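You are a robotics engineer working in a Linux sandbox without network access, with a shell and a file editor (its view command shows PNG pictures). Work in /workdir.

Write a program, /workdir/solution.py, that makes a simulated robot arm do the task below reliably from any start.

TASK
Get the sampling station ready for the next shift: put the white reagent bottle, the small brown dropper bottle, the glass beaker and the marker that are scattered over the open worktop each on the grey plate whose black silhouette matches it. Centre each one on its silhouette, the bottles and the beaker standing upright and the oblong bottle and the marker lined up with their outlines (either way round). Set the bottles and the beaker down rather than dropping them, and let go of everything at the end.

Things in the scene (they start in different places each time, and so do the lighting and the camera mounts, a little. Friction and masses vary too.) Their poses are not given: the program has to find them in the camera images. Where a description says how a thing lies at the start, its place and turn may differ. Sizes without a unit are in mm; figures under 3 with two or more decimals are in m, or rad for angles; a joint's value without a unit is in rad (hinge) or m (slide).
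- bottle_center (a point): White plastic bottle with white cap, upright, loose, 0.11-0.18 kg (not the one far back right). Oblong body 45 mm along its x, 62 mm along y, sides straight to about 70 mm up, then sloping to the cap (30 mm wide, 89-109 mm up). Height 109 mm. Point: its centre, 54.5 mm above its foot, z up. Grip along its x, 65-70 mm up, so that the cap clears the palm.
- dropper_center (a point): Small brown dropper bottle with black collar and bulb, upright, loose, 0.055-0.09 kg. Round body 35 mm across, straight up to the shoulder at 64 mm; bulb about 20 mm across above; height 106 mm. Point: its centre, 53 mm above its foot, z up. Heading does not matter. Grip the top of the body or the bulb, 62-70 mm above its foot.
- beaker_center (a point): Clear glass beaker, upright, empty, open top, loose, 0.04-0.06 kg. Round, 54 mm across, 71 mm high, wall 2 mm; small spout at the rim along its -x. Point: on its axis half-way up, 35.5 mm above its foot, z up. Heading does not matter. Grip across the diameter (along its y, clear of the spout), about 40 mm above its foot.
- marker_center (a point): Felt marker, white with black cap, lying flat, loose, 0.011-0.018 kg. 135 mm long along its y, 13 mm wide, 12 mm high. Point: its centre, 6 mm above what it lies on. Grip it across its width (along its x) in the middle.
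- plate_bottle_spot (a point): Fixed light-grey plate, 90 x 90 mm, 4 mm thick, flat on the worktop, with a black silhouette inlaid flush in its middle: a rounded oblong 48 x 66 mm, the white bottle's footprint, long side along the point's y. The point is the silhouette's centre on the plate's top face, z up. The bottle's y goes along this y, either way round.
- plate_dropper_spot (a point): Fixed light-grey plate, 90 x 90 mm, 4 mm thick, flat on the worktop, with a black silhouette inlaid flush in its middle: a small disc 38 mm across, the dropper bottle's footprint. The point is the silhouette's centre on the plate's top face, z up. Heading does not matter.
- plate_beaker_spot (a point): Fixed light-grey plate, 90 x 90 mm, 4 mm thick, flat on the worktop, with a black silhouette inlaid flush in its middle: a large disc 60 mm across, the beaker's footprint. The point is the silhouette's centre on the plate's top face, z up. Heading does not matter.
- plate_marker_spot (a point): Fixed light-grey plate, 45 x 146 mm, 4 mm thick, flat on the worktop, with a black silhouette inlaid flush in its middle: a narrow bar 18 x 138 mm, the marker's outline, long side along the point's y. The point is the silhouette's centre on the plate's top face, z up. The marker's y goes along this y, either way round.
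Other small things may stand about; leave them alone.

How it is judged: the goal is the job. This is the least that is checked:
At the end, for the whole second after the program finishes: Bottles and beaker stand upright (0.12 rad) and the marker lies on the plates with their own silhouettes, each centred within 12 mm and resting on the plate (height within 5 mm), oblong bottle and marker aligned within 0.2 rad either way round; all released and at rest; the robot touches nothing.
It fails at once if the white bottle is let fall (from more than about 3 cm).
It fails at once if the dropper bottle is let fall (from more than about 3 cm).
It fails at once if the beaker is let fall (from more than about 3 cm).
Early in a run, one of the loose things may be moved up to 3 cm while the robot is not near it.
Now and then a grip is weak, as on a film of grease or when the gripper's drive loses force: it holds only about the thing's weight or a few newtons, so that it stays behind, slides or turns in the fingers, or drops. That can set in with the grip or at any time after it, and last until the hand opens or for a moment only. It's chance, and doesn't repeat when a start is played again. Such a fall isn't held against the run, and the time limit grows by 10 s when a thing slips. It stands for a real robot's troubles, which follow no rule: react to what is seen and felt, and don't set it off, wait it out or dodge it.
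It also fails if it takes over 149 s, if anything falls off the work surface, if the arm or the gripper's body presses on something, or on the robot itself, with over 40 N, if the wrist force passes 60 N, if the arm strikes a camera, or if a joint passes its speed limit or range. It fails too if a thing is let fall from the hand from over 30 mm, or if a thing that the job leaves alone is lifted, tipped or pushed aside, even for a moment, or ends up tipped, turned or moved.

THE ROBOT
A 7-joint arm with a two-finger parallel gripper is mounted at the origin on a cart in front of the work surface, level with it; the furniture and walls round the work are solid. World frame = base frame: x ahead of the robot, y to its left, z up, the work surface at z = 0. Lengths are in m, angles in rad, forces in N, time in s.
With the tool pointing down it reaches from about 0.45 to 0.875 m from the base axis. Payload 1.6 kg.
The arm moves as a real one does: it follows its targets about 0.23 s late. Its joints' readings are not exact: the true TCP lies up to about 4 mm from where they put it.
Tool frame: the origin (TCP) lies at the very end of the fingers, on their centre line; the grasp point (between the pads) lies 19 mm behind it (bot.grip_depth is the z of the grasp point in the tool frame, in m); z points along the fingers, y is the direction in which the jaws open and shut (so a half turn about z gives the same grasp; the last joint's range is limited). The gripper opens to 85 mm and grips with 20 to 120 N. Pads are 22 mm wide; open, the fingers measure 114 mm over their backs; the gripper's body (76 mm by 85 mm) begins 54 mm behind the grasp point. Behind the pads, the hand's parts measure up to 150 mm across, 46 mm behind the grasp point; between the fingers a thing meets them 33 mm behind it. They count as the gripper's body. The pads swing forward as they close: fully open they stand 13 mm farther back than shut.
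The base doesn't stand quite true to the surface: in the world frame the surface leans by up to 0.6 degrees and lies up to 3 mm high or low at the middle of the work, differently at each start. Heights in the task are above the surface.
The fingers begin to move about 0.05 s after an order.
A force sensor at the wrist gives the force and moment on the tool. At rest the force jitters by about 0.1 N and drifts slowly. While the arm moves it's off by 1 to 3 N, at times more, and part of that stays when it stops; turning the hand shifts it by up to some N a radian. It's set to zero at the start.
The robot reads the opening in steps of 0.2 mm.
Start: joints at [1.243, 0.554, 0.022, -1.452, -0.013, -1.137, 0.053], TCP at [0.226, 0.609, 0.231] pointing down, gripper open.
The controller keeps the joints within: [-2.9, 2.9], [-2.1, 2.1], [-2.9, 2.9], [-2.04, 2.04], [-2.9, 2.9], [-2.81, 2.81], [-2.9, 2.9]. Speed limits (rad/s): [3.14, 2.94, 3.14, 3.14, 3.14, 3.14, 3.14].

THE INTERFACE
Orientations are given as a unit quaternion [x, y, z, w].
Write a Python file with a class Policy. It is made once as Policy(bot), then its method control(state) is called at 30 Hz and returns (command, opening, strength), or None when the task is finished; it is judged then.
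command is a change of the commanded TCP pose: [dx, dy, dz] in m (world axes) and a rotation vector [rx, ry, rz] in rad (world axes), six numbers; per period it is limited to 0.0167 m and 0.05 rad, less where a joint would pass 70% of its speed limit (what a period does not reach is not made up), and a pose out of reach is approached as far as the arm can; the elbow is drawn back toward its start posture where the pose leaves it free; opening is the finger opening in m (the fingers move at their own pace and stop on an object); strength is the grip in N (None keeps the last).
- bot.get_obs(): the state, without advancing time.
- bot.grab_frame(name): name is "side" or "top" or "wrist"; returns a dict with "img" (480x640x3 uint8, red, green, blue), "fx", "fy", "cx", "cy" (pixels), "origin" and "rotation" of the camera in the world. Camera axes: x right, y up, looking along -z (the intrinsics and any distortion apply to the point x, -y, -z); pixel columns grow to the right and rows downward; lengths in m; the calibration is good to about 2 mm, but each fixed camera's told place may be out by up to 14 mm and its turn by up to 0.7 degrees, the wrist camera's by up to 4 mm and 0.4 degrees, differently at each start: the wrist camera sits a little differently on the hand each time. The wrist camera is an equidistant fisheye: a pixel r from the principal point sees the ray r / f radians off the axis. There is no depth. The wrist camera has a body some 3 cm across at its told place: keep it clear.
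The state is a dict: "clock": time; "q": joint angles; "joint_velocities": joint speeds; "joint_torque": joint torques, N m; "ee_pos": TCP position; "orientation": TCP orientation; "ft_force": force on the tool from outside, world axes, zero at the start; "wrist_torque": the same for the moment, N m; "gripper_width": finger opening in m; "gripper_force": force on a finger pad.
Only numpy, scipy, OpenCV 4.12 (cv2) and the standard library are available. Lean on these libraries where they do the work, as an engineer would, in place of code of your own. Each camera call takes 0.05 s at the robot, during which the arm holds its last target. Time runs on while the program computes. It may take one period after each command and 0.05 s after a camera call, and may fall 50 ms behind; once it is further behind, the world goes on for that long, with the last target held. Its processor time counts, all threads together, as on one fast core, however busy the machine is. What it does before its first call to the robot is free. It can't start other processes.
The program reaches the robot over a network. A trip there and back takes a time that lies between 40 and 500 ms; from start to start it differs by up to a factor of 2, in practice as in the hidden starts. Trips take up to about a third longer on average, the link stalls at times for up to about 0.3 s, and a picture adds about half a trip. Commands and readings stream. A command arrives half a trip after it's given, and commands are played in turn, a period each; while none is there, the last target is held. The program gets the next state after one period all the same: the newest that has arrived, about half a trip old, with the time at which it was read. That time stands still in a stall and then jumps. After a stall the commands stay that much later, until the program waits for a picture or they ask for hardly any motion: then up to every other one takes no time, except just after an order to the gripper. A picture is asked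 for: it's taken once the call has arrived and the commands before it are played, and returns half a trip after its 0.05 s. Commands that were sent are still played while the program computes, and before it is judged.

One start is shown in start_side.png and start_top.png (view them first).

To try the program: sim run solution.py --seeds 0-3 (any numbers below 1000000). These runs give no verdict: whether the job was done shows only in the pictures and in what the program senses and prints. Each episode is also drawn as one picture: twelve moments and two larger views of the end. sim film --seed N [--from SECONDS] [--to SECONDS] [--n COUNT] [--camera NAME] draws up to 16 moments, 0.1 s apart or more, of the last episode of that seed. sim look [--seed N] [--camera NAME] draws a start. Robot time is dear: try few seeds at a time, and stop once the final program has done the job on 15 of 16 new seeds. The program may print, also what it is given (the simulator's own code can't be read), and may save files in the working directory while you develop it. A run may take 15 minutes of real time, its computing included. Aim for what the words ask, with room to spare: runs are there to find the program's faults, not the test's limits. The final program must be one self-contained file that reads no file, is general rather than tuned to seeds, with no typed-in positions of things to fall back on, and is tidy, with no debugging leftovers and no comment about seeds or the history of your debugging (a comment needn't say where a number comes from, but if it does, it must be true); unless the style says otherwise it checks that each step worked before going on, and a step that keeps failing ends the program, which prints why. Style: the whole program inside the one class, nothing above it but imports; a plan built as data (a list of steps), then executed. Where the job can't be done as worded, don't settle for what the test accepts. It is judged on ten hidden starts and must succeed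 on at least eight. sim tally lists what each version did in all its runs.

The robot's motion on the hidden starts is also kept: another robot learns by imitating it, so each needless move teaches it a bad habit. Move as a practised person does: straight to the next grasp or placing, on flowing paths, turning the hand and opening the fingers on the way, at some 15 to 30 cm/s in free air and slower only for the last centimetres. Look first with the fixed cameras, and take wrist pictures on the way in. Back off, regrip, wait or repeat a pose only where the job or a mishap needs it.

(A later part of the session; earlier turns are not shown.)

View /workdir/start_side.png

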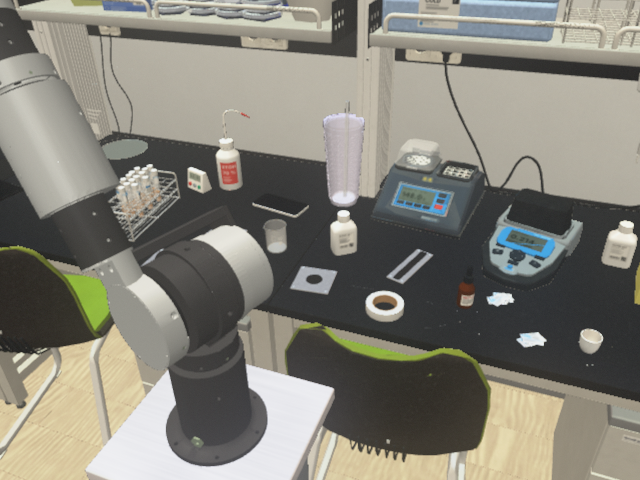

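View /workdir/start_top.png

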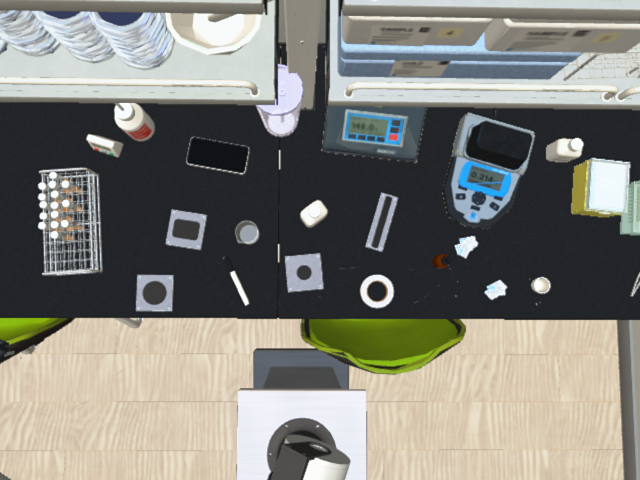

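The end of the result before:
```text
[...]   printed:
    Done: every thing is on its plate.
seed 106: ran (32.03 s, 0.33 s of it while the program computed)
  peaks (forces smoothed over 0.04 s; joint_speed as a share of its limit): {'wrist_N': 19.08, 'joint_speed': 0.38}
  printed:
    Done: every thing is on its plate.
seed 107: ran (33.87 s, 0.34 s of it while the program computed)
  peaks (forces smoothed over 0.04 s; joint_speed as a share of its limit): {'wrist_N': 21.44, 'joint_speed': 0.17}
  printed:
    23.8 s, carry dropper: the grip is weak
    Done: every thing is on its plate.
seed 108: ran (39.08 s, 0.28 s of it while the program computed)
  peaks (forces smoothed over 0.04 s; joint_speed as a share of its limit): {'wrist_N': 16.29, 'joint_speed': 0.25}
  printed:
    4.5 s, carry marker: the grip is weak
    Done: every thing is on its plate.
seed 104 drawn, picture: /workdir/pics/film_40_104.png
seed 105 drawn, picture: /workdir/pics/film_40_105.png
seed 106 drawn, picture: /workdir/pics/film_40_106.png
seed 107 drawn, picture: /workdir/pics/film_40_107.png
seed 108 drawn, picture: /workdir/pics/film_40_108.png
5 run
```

```bash
cd /workdir && cat > dev/ends.py <<'E'
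import sys,glob,cv2,numpy as np,os
ims=[]
for s in sys.argv[1:]:
    fn=max(glob.glob(f'pics/film_*_{s}.png'),key=os.path.getmtime);im=cv2.imread(fn)
    w=im[675:,:600];t=cv2.resize(im[675+110:675+310,600+50:600+550],None,fx=2.25,fy=2.25,interpolation=cv2.INTER_CUBIC)
    r=np.hstack([w,t]);r=cv2.convertScaleAbs(r,alpha=1.4);cv2.putText(r,s,(610,30),0,1,(0,255,0),2);ims.append(r)
cv2.imwrite('dev/a.png',np.vstack(ims))
E
python dev/ends.py 104 105 106 107 108
```

View /workdir/dev/a.png

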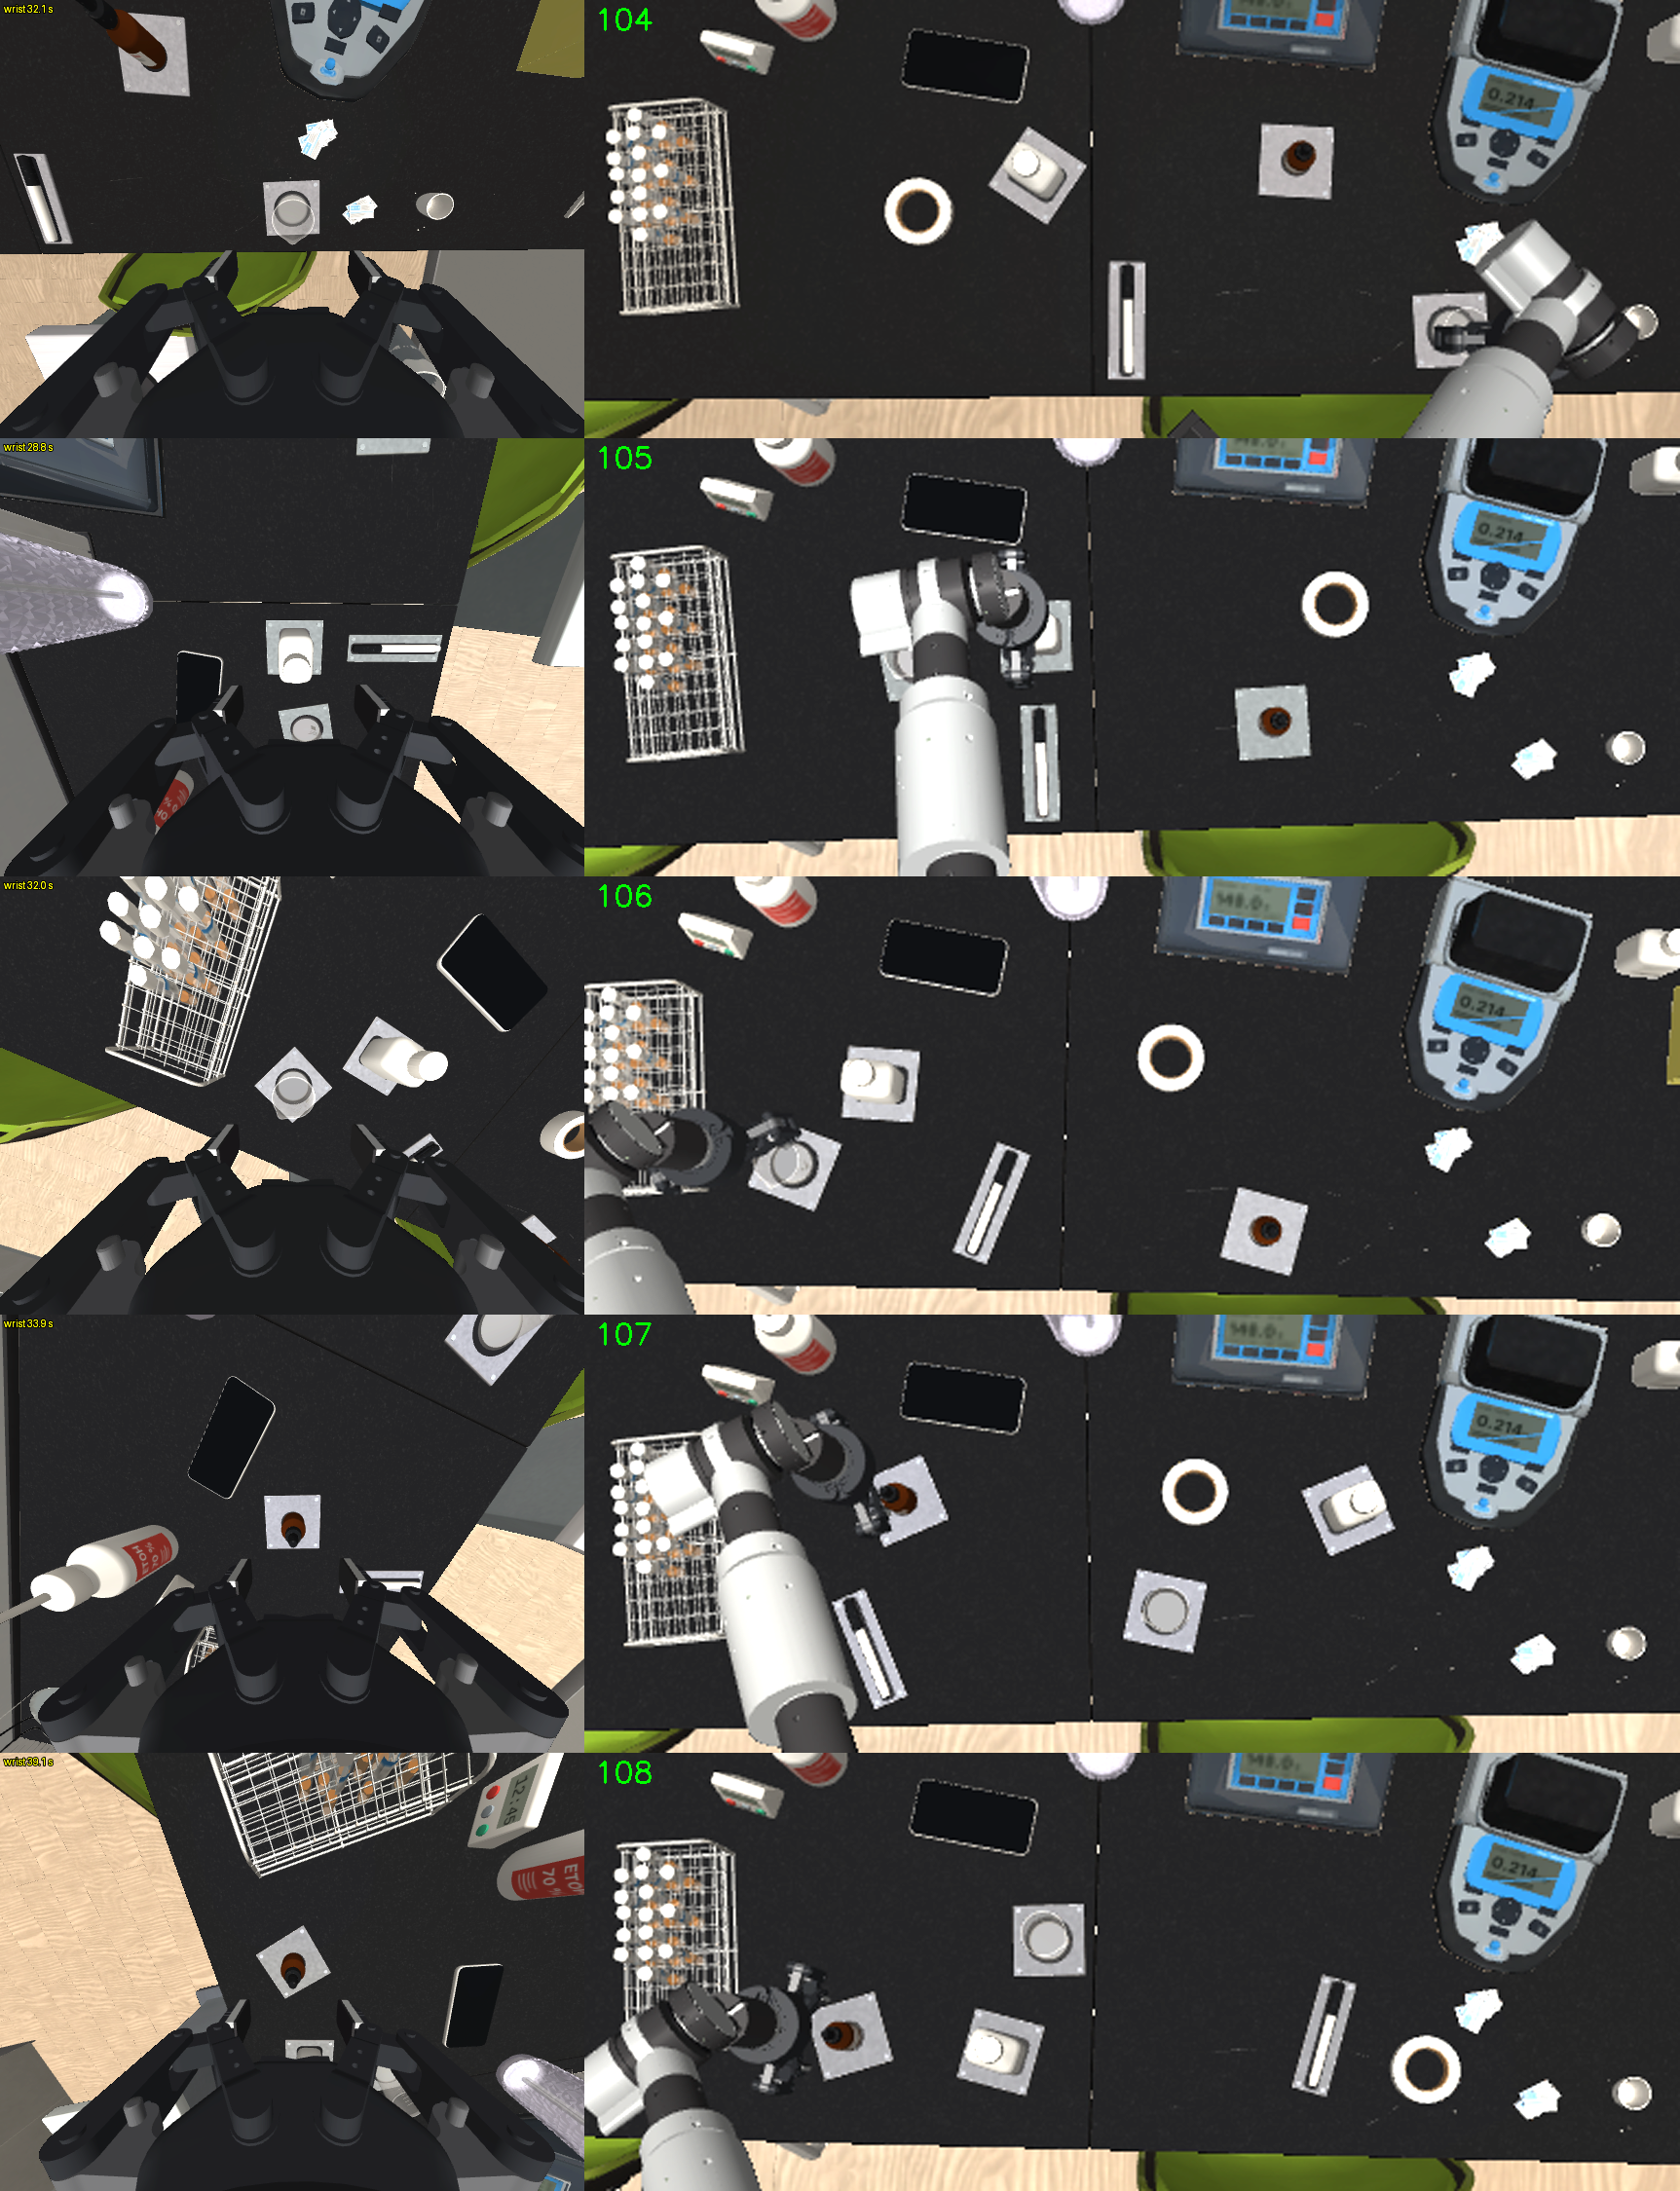

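```bash
cd /workdir && sim run solution.py --seeds 109-114 | grep -v drawn; python dev/ends.py 109 110 111 112 113 114
```

View /workdir/dev/a.png

```text
seed 109: ran (34.99 s, 0.5 s of it while the program computed)
  peaks (forces smoothed over 0.04 s; joint_speed as a share of its limit): {'wrist_N': 20.23, 'joint_speed': 0.22}
  printed:
    Done: every thing is on its plate.
seed 110: ran (33.96 s, 0.21 s of it while the program computed)
  peaks (forces smoothed over 0.04 s; joint_speed as a share of its limit): {'wrist_N': 18.26, 'joint_speed': 0.42}
  printed:
    Done: every thing is on its plate.
seed 111: ran (30.77 s, 0.29 s of it while the program computed)
  peaks (forces smoothed over 0.04 s; joint_speed as a share of its limit): {'wrist_N': 21.13, 'joint_speed': 0.35}
  printed:
    Done: every thing is on its plate.
seed 112: ran (32.67 s, 0.33 s of it while the program computed)
  peaks (forces smoothed over 0.04 s; joint_speed as a share of its limit): {'wrist_N': 21.93, 'joint_speed': 0.37}
  printed:
    Done: every thing is on its plate.
seed 113: ran (34.31 s, 0.28 s of it while the program computed)
  peaks (forces smoothed over 0.04 s; joint_speed as a share of its limit): {'wrist_N': 20.27, 'joint_speed': 0.41}
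  printed:
    18.1 s, carry beaker: the grip is weak
    18.6 s: the beaker has slid 16 mm in the fingers
    Done: every thing is on its plate.
seed 114: ran (35.93 s, 0.27 s of it while the program computed)
  peaks (forces smoothed over 0.04 s; joint_speed as a share of its limit): {'wrist_N': 18.78, 'joint_speed': 0.45}
  printed:
    Done: every thing is on its plate.
6 run
```

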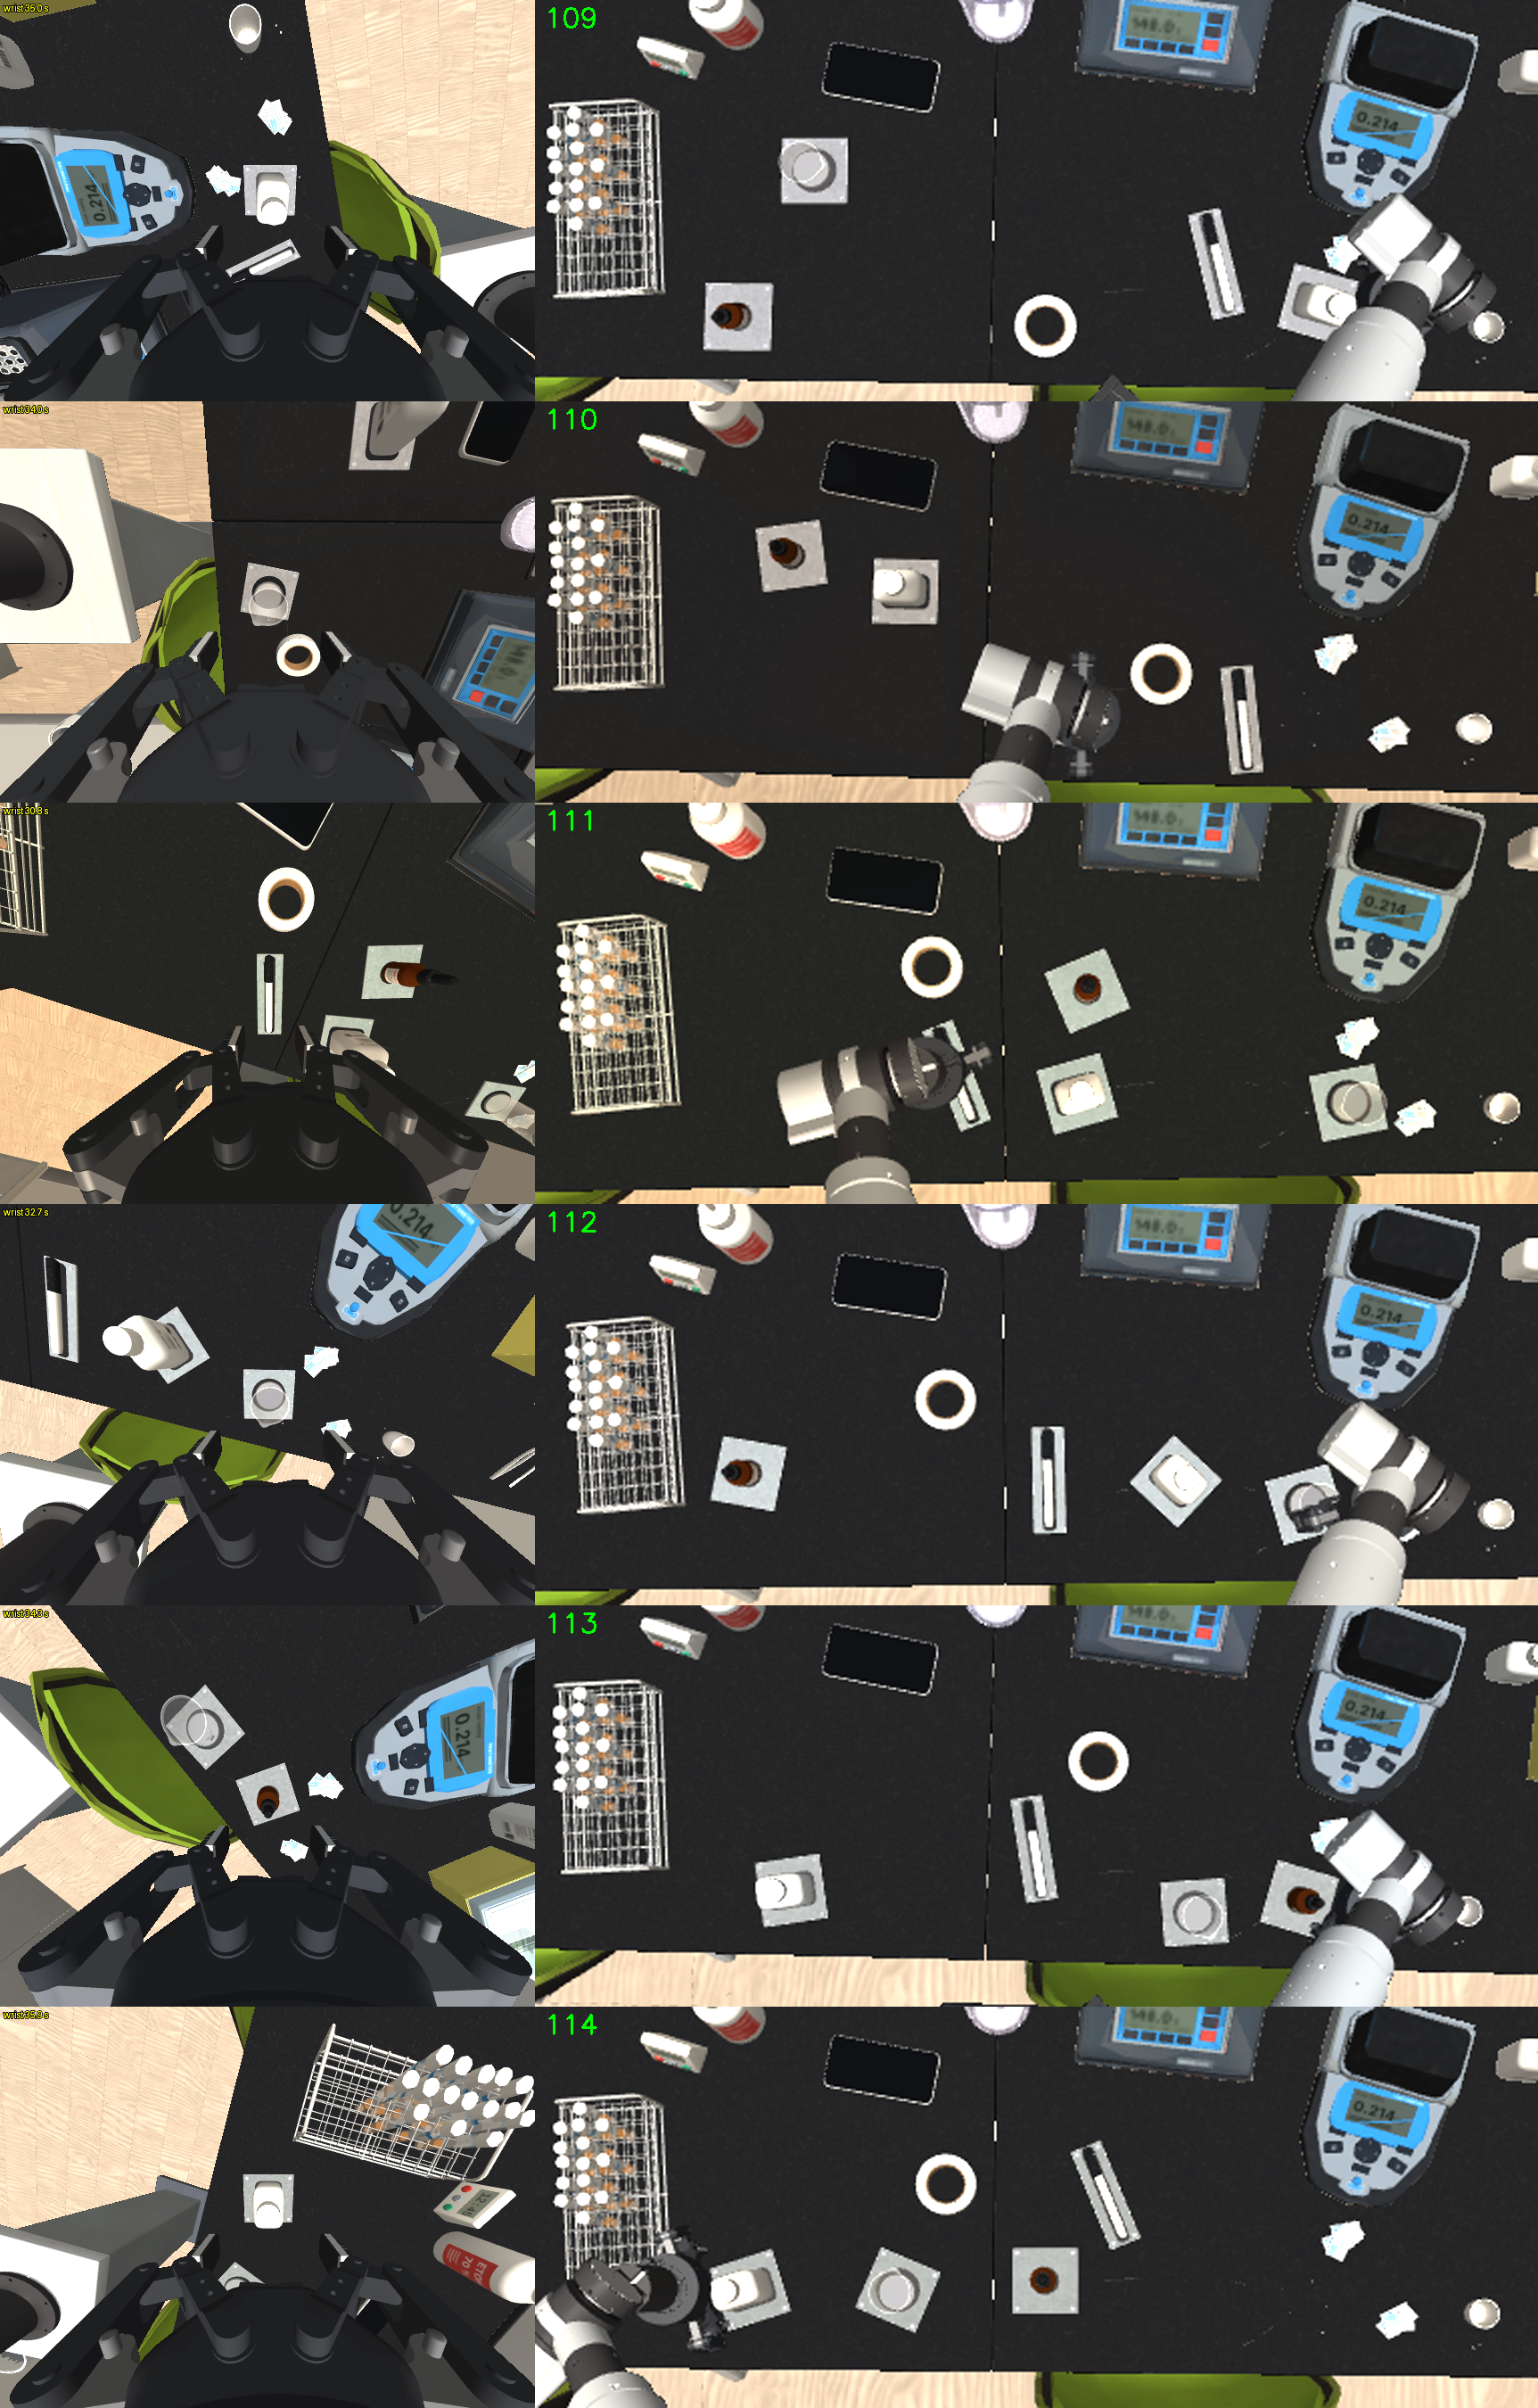

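```bash
cd /workdir && sim run solution.py --seeds 115-119 | grep -v drawn; python dev/ends.py 115 116 117 118 119; sim tally | tail -3
```

View /workdir/dev/a.png

```text
seed 115: ran (42.89 s, 0.48 s of it while the program computed)
  peaks (forces smoothed over 0.04 s; joint_speed as a share of its limit): {'wrist_N': 19.11, 'joint_speed': 0.32}
  printed:
    20.2 s, carry marker: the grip is weak
    26.2 s, grasp marker: the jaws closed to 0 mm
    Done: every thing is on its plate.
seed 116: ran (32.92 s, 0.28 s of it while the program computed)
  peaks (forces smoothed over 0.04 s; joint_speed as a share of its limit): {'wrist_N': 22.83, 'joint_speed': 0.29}
  printed:
    Done: every thing is on its plate.
seed 117: ran (31.46 s, 0.3 s of it while the program computed)
  peaks (forces smoothed over 0.04 s; joint_speed as a share of its limit): {'wrist_N': 19.28, 'joint_speed': 0.4}
  printed:
    Done: every thing is on its plate.
seed 118: ran (33.26 s, 0.2 s of it while the program computed)
  peaks (forces smoothed over 0.04 s; joint_speed as a share of its limit): {'wrist_N': 25.64, 'joint_speed': 0.34}
  printed:
    Done: every thing is on its plate.
seed 119: ran (39.3 s, 0.26 s of it while the program computed)
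  peaks (forces smoothed over 0.04 s; joint_speed as a share of its limit): {'wrist_N': 21.53, 'joint_speed': 0.31}
  printed:
    Done: every thing is on its plate.
5 run
version 10, dev/wrapped.py: 2 runs, on seeds 23-24; peak wrist force 24 N, highest fall 0 mm, largest shift of a thing to be left alone 0 mm
version 11, solution.py: 4 runs, on seeds 100-103; peak wrist force 24 N, highest fall 0 mm, largest shift of a thing to be left alone 0 mm
version 12, solution.py as it stands: 16 runs, on seeds 104-119; peak wrist force 27 N, highest fall 0 mm, largest shift of a thing to be left alone 0 mm
```

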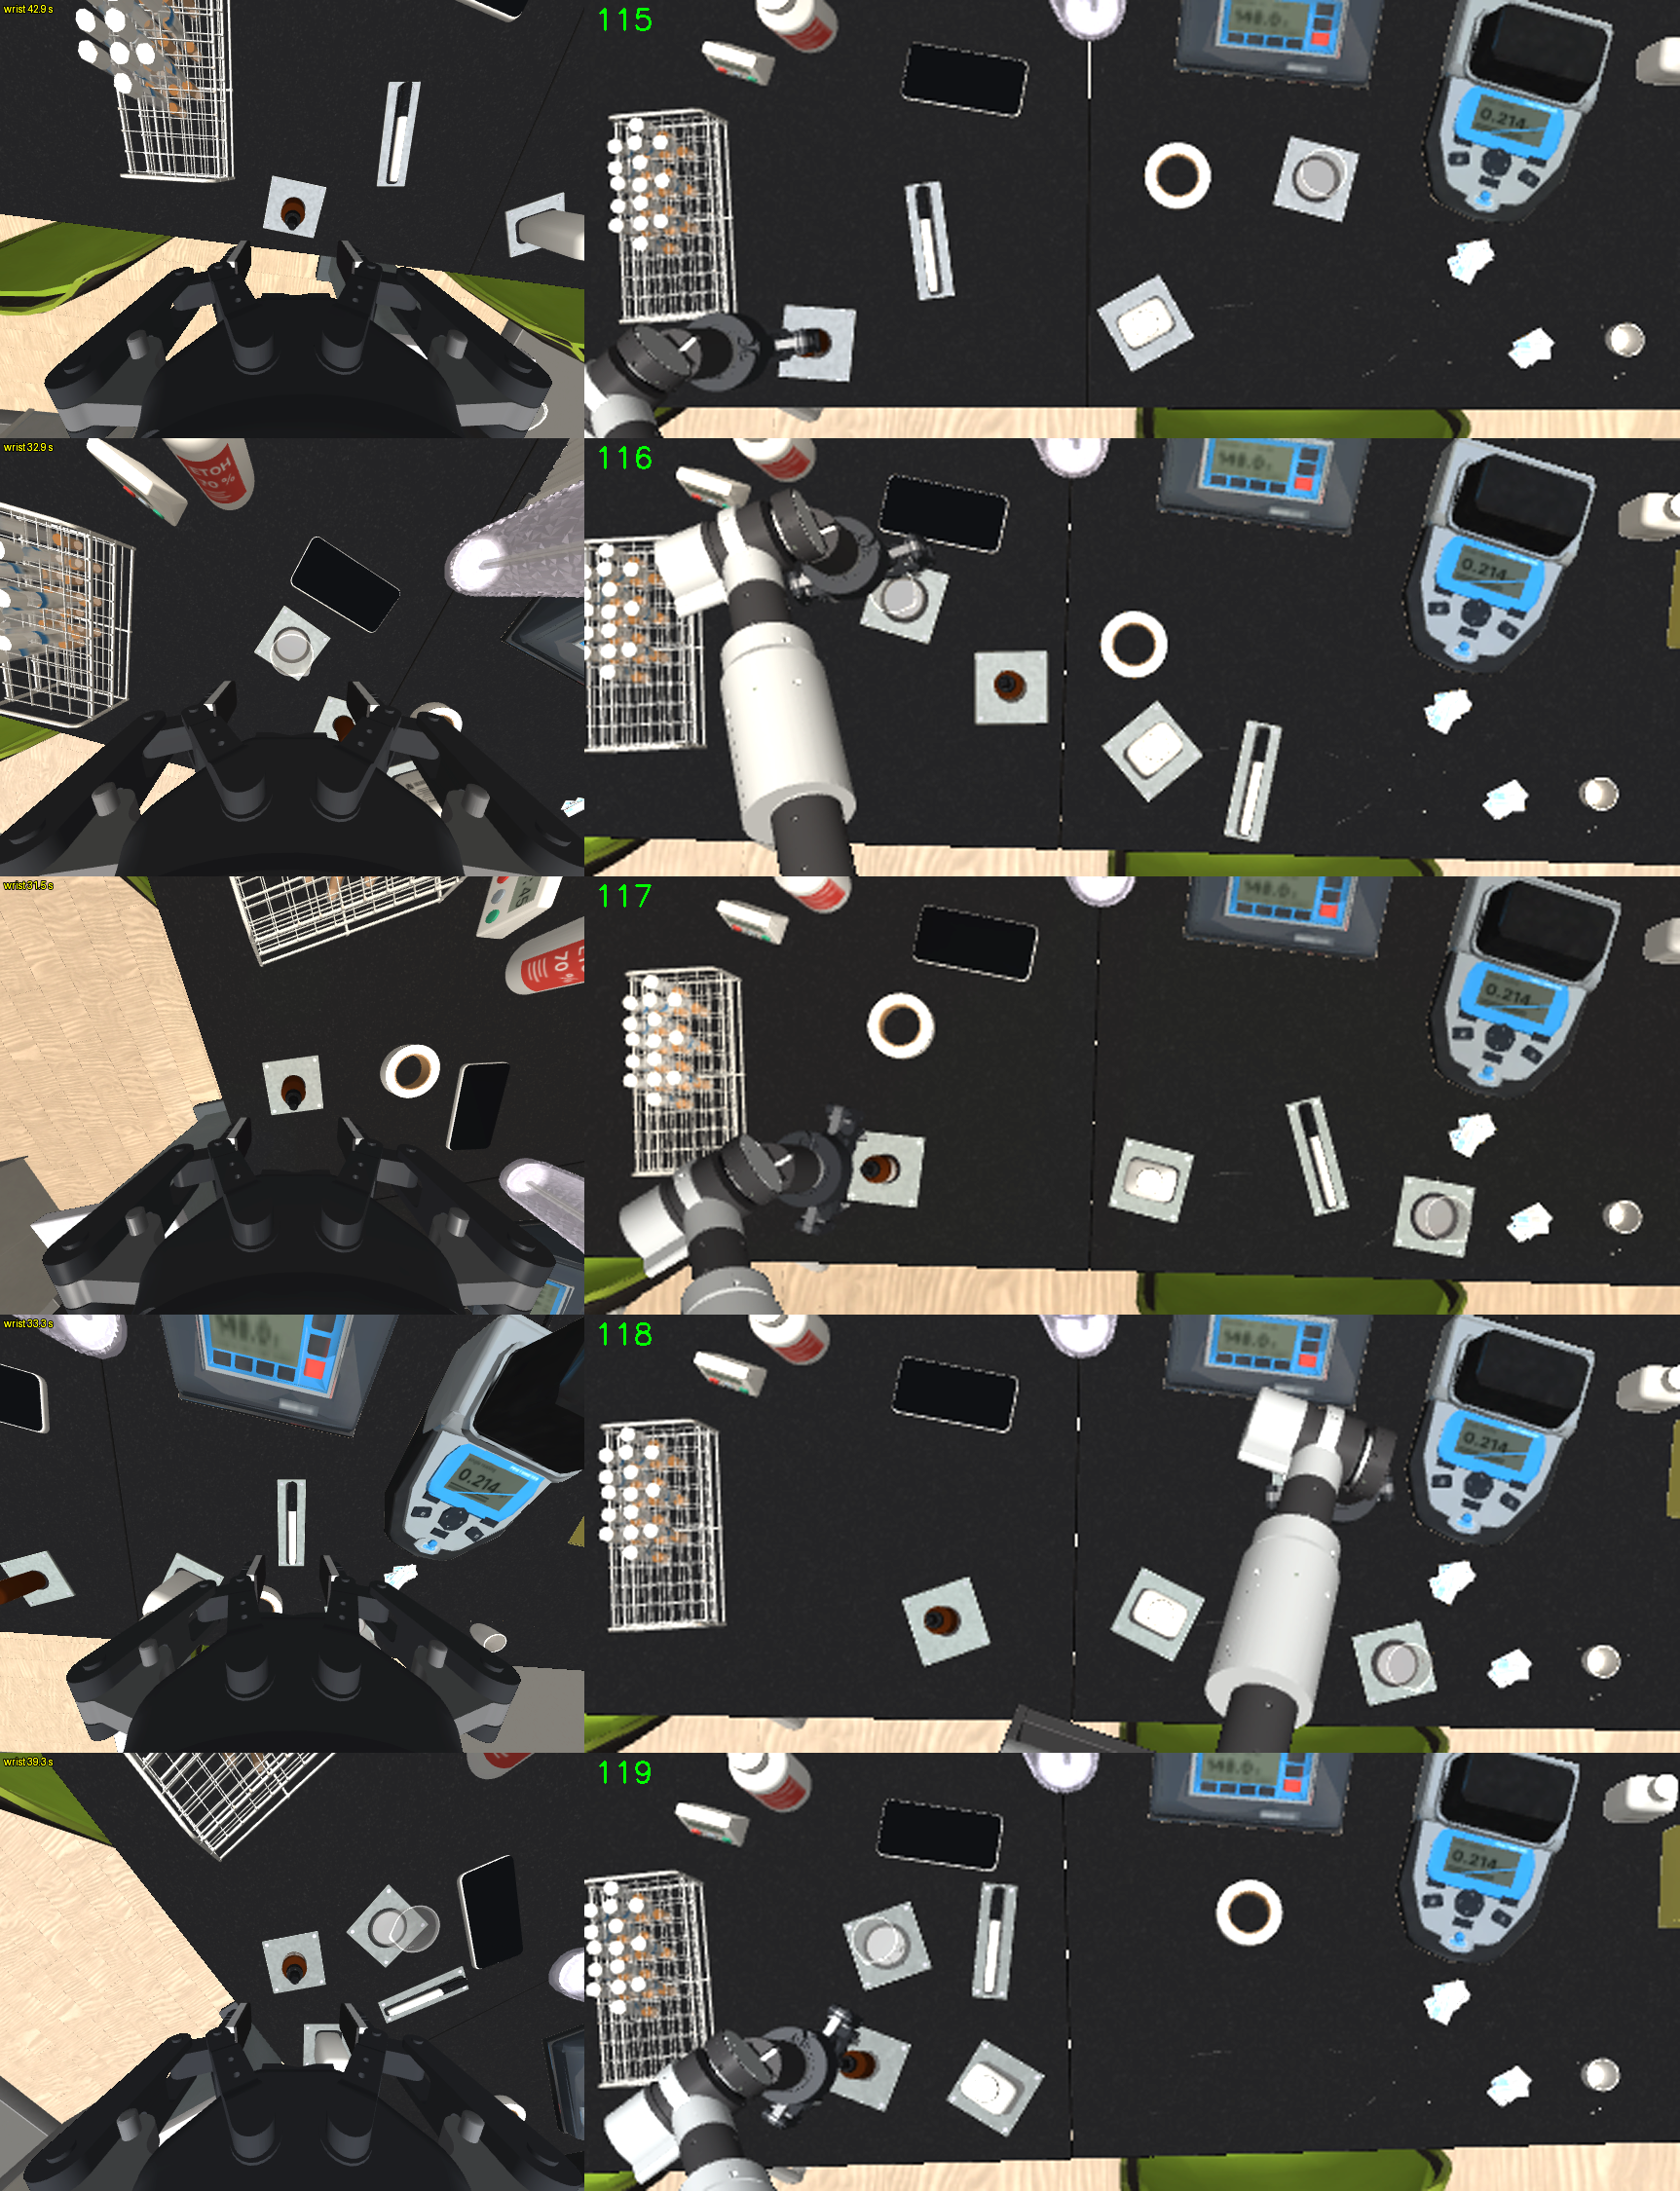

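```bash
cd /workdir && sim film --seed 115 --from 19.8 --to 27.3 --n 16 --camera wrist; grep -n -i "seed\|debug\|open(\|pickle" solution.py; head -12 solution.py
```

```text
picture: /workdir/pics/part_4_115.png
import itertools
import time
from collections import deque
from types import SimpleNamespace

import cv2
import numpy as np
from scipy.optimize import least_squares
from scipy.spatial.transform import Rotation


class Policy:
```

View /workdir/pics/part_4_115.png

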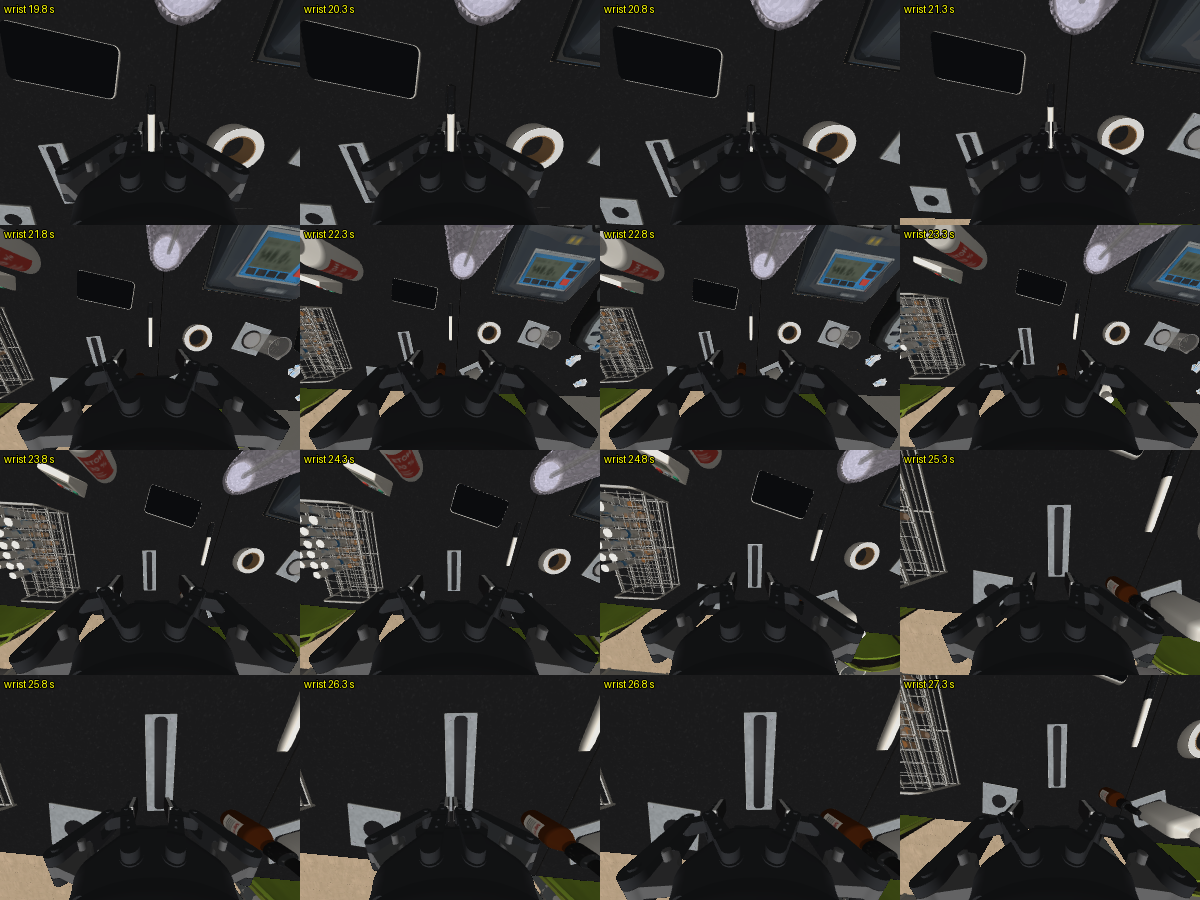

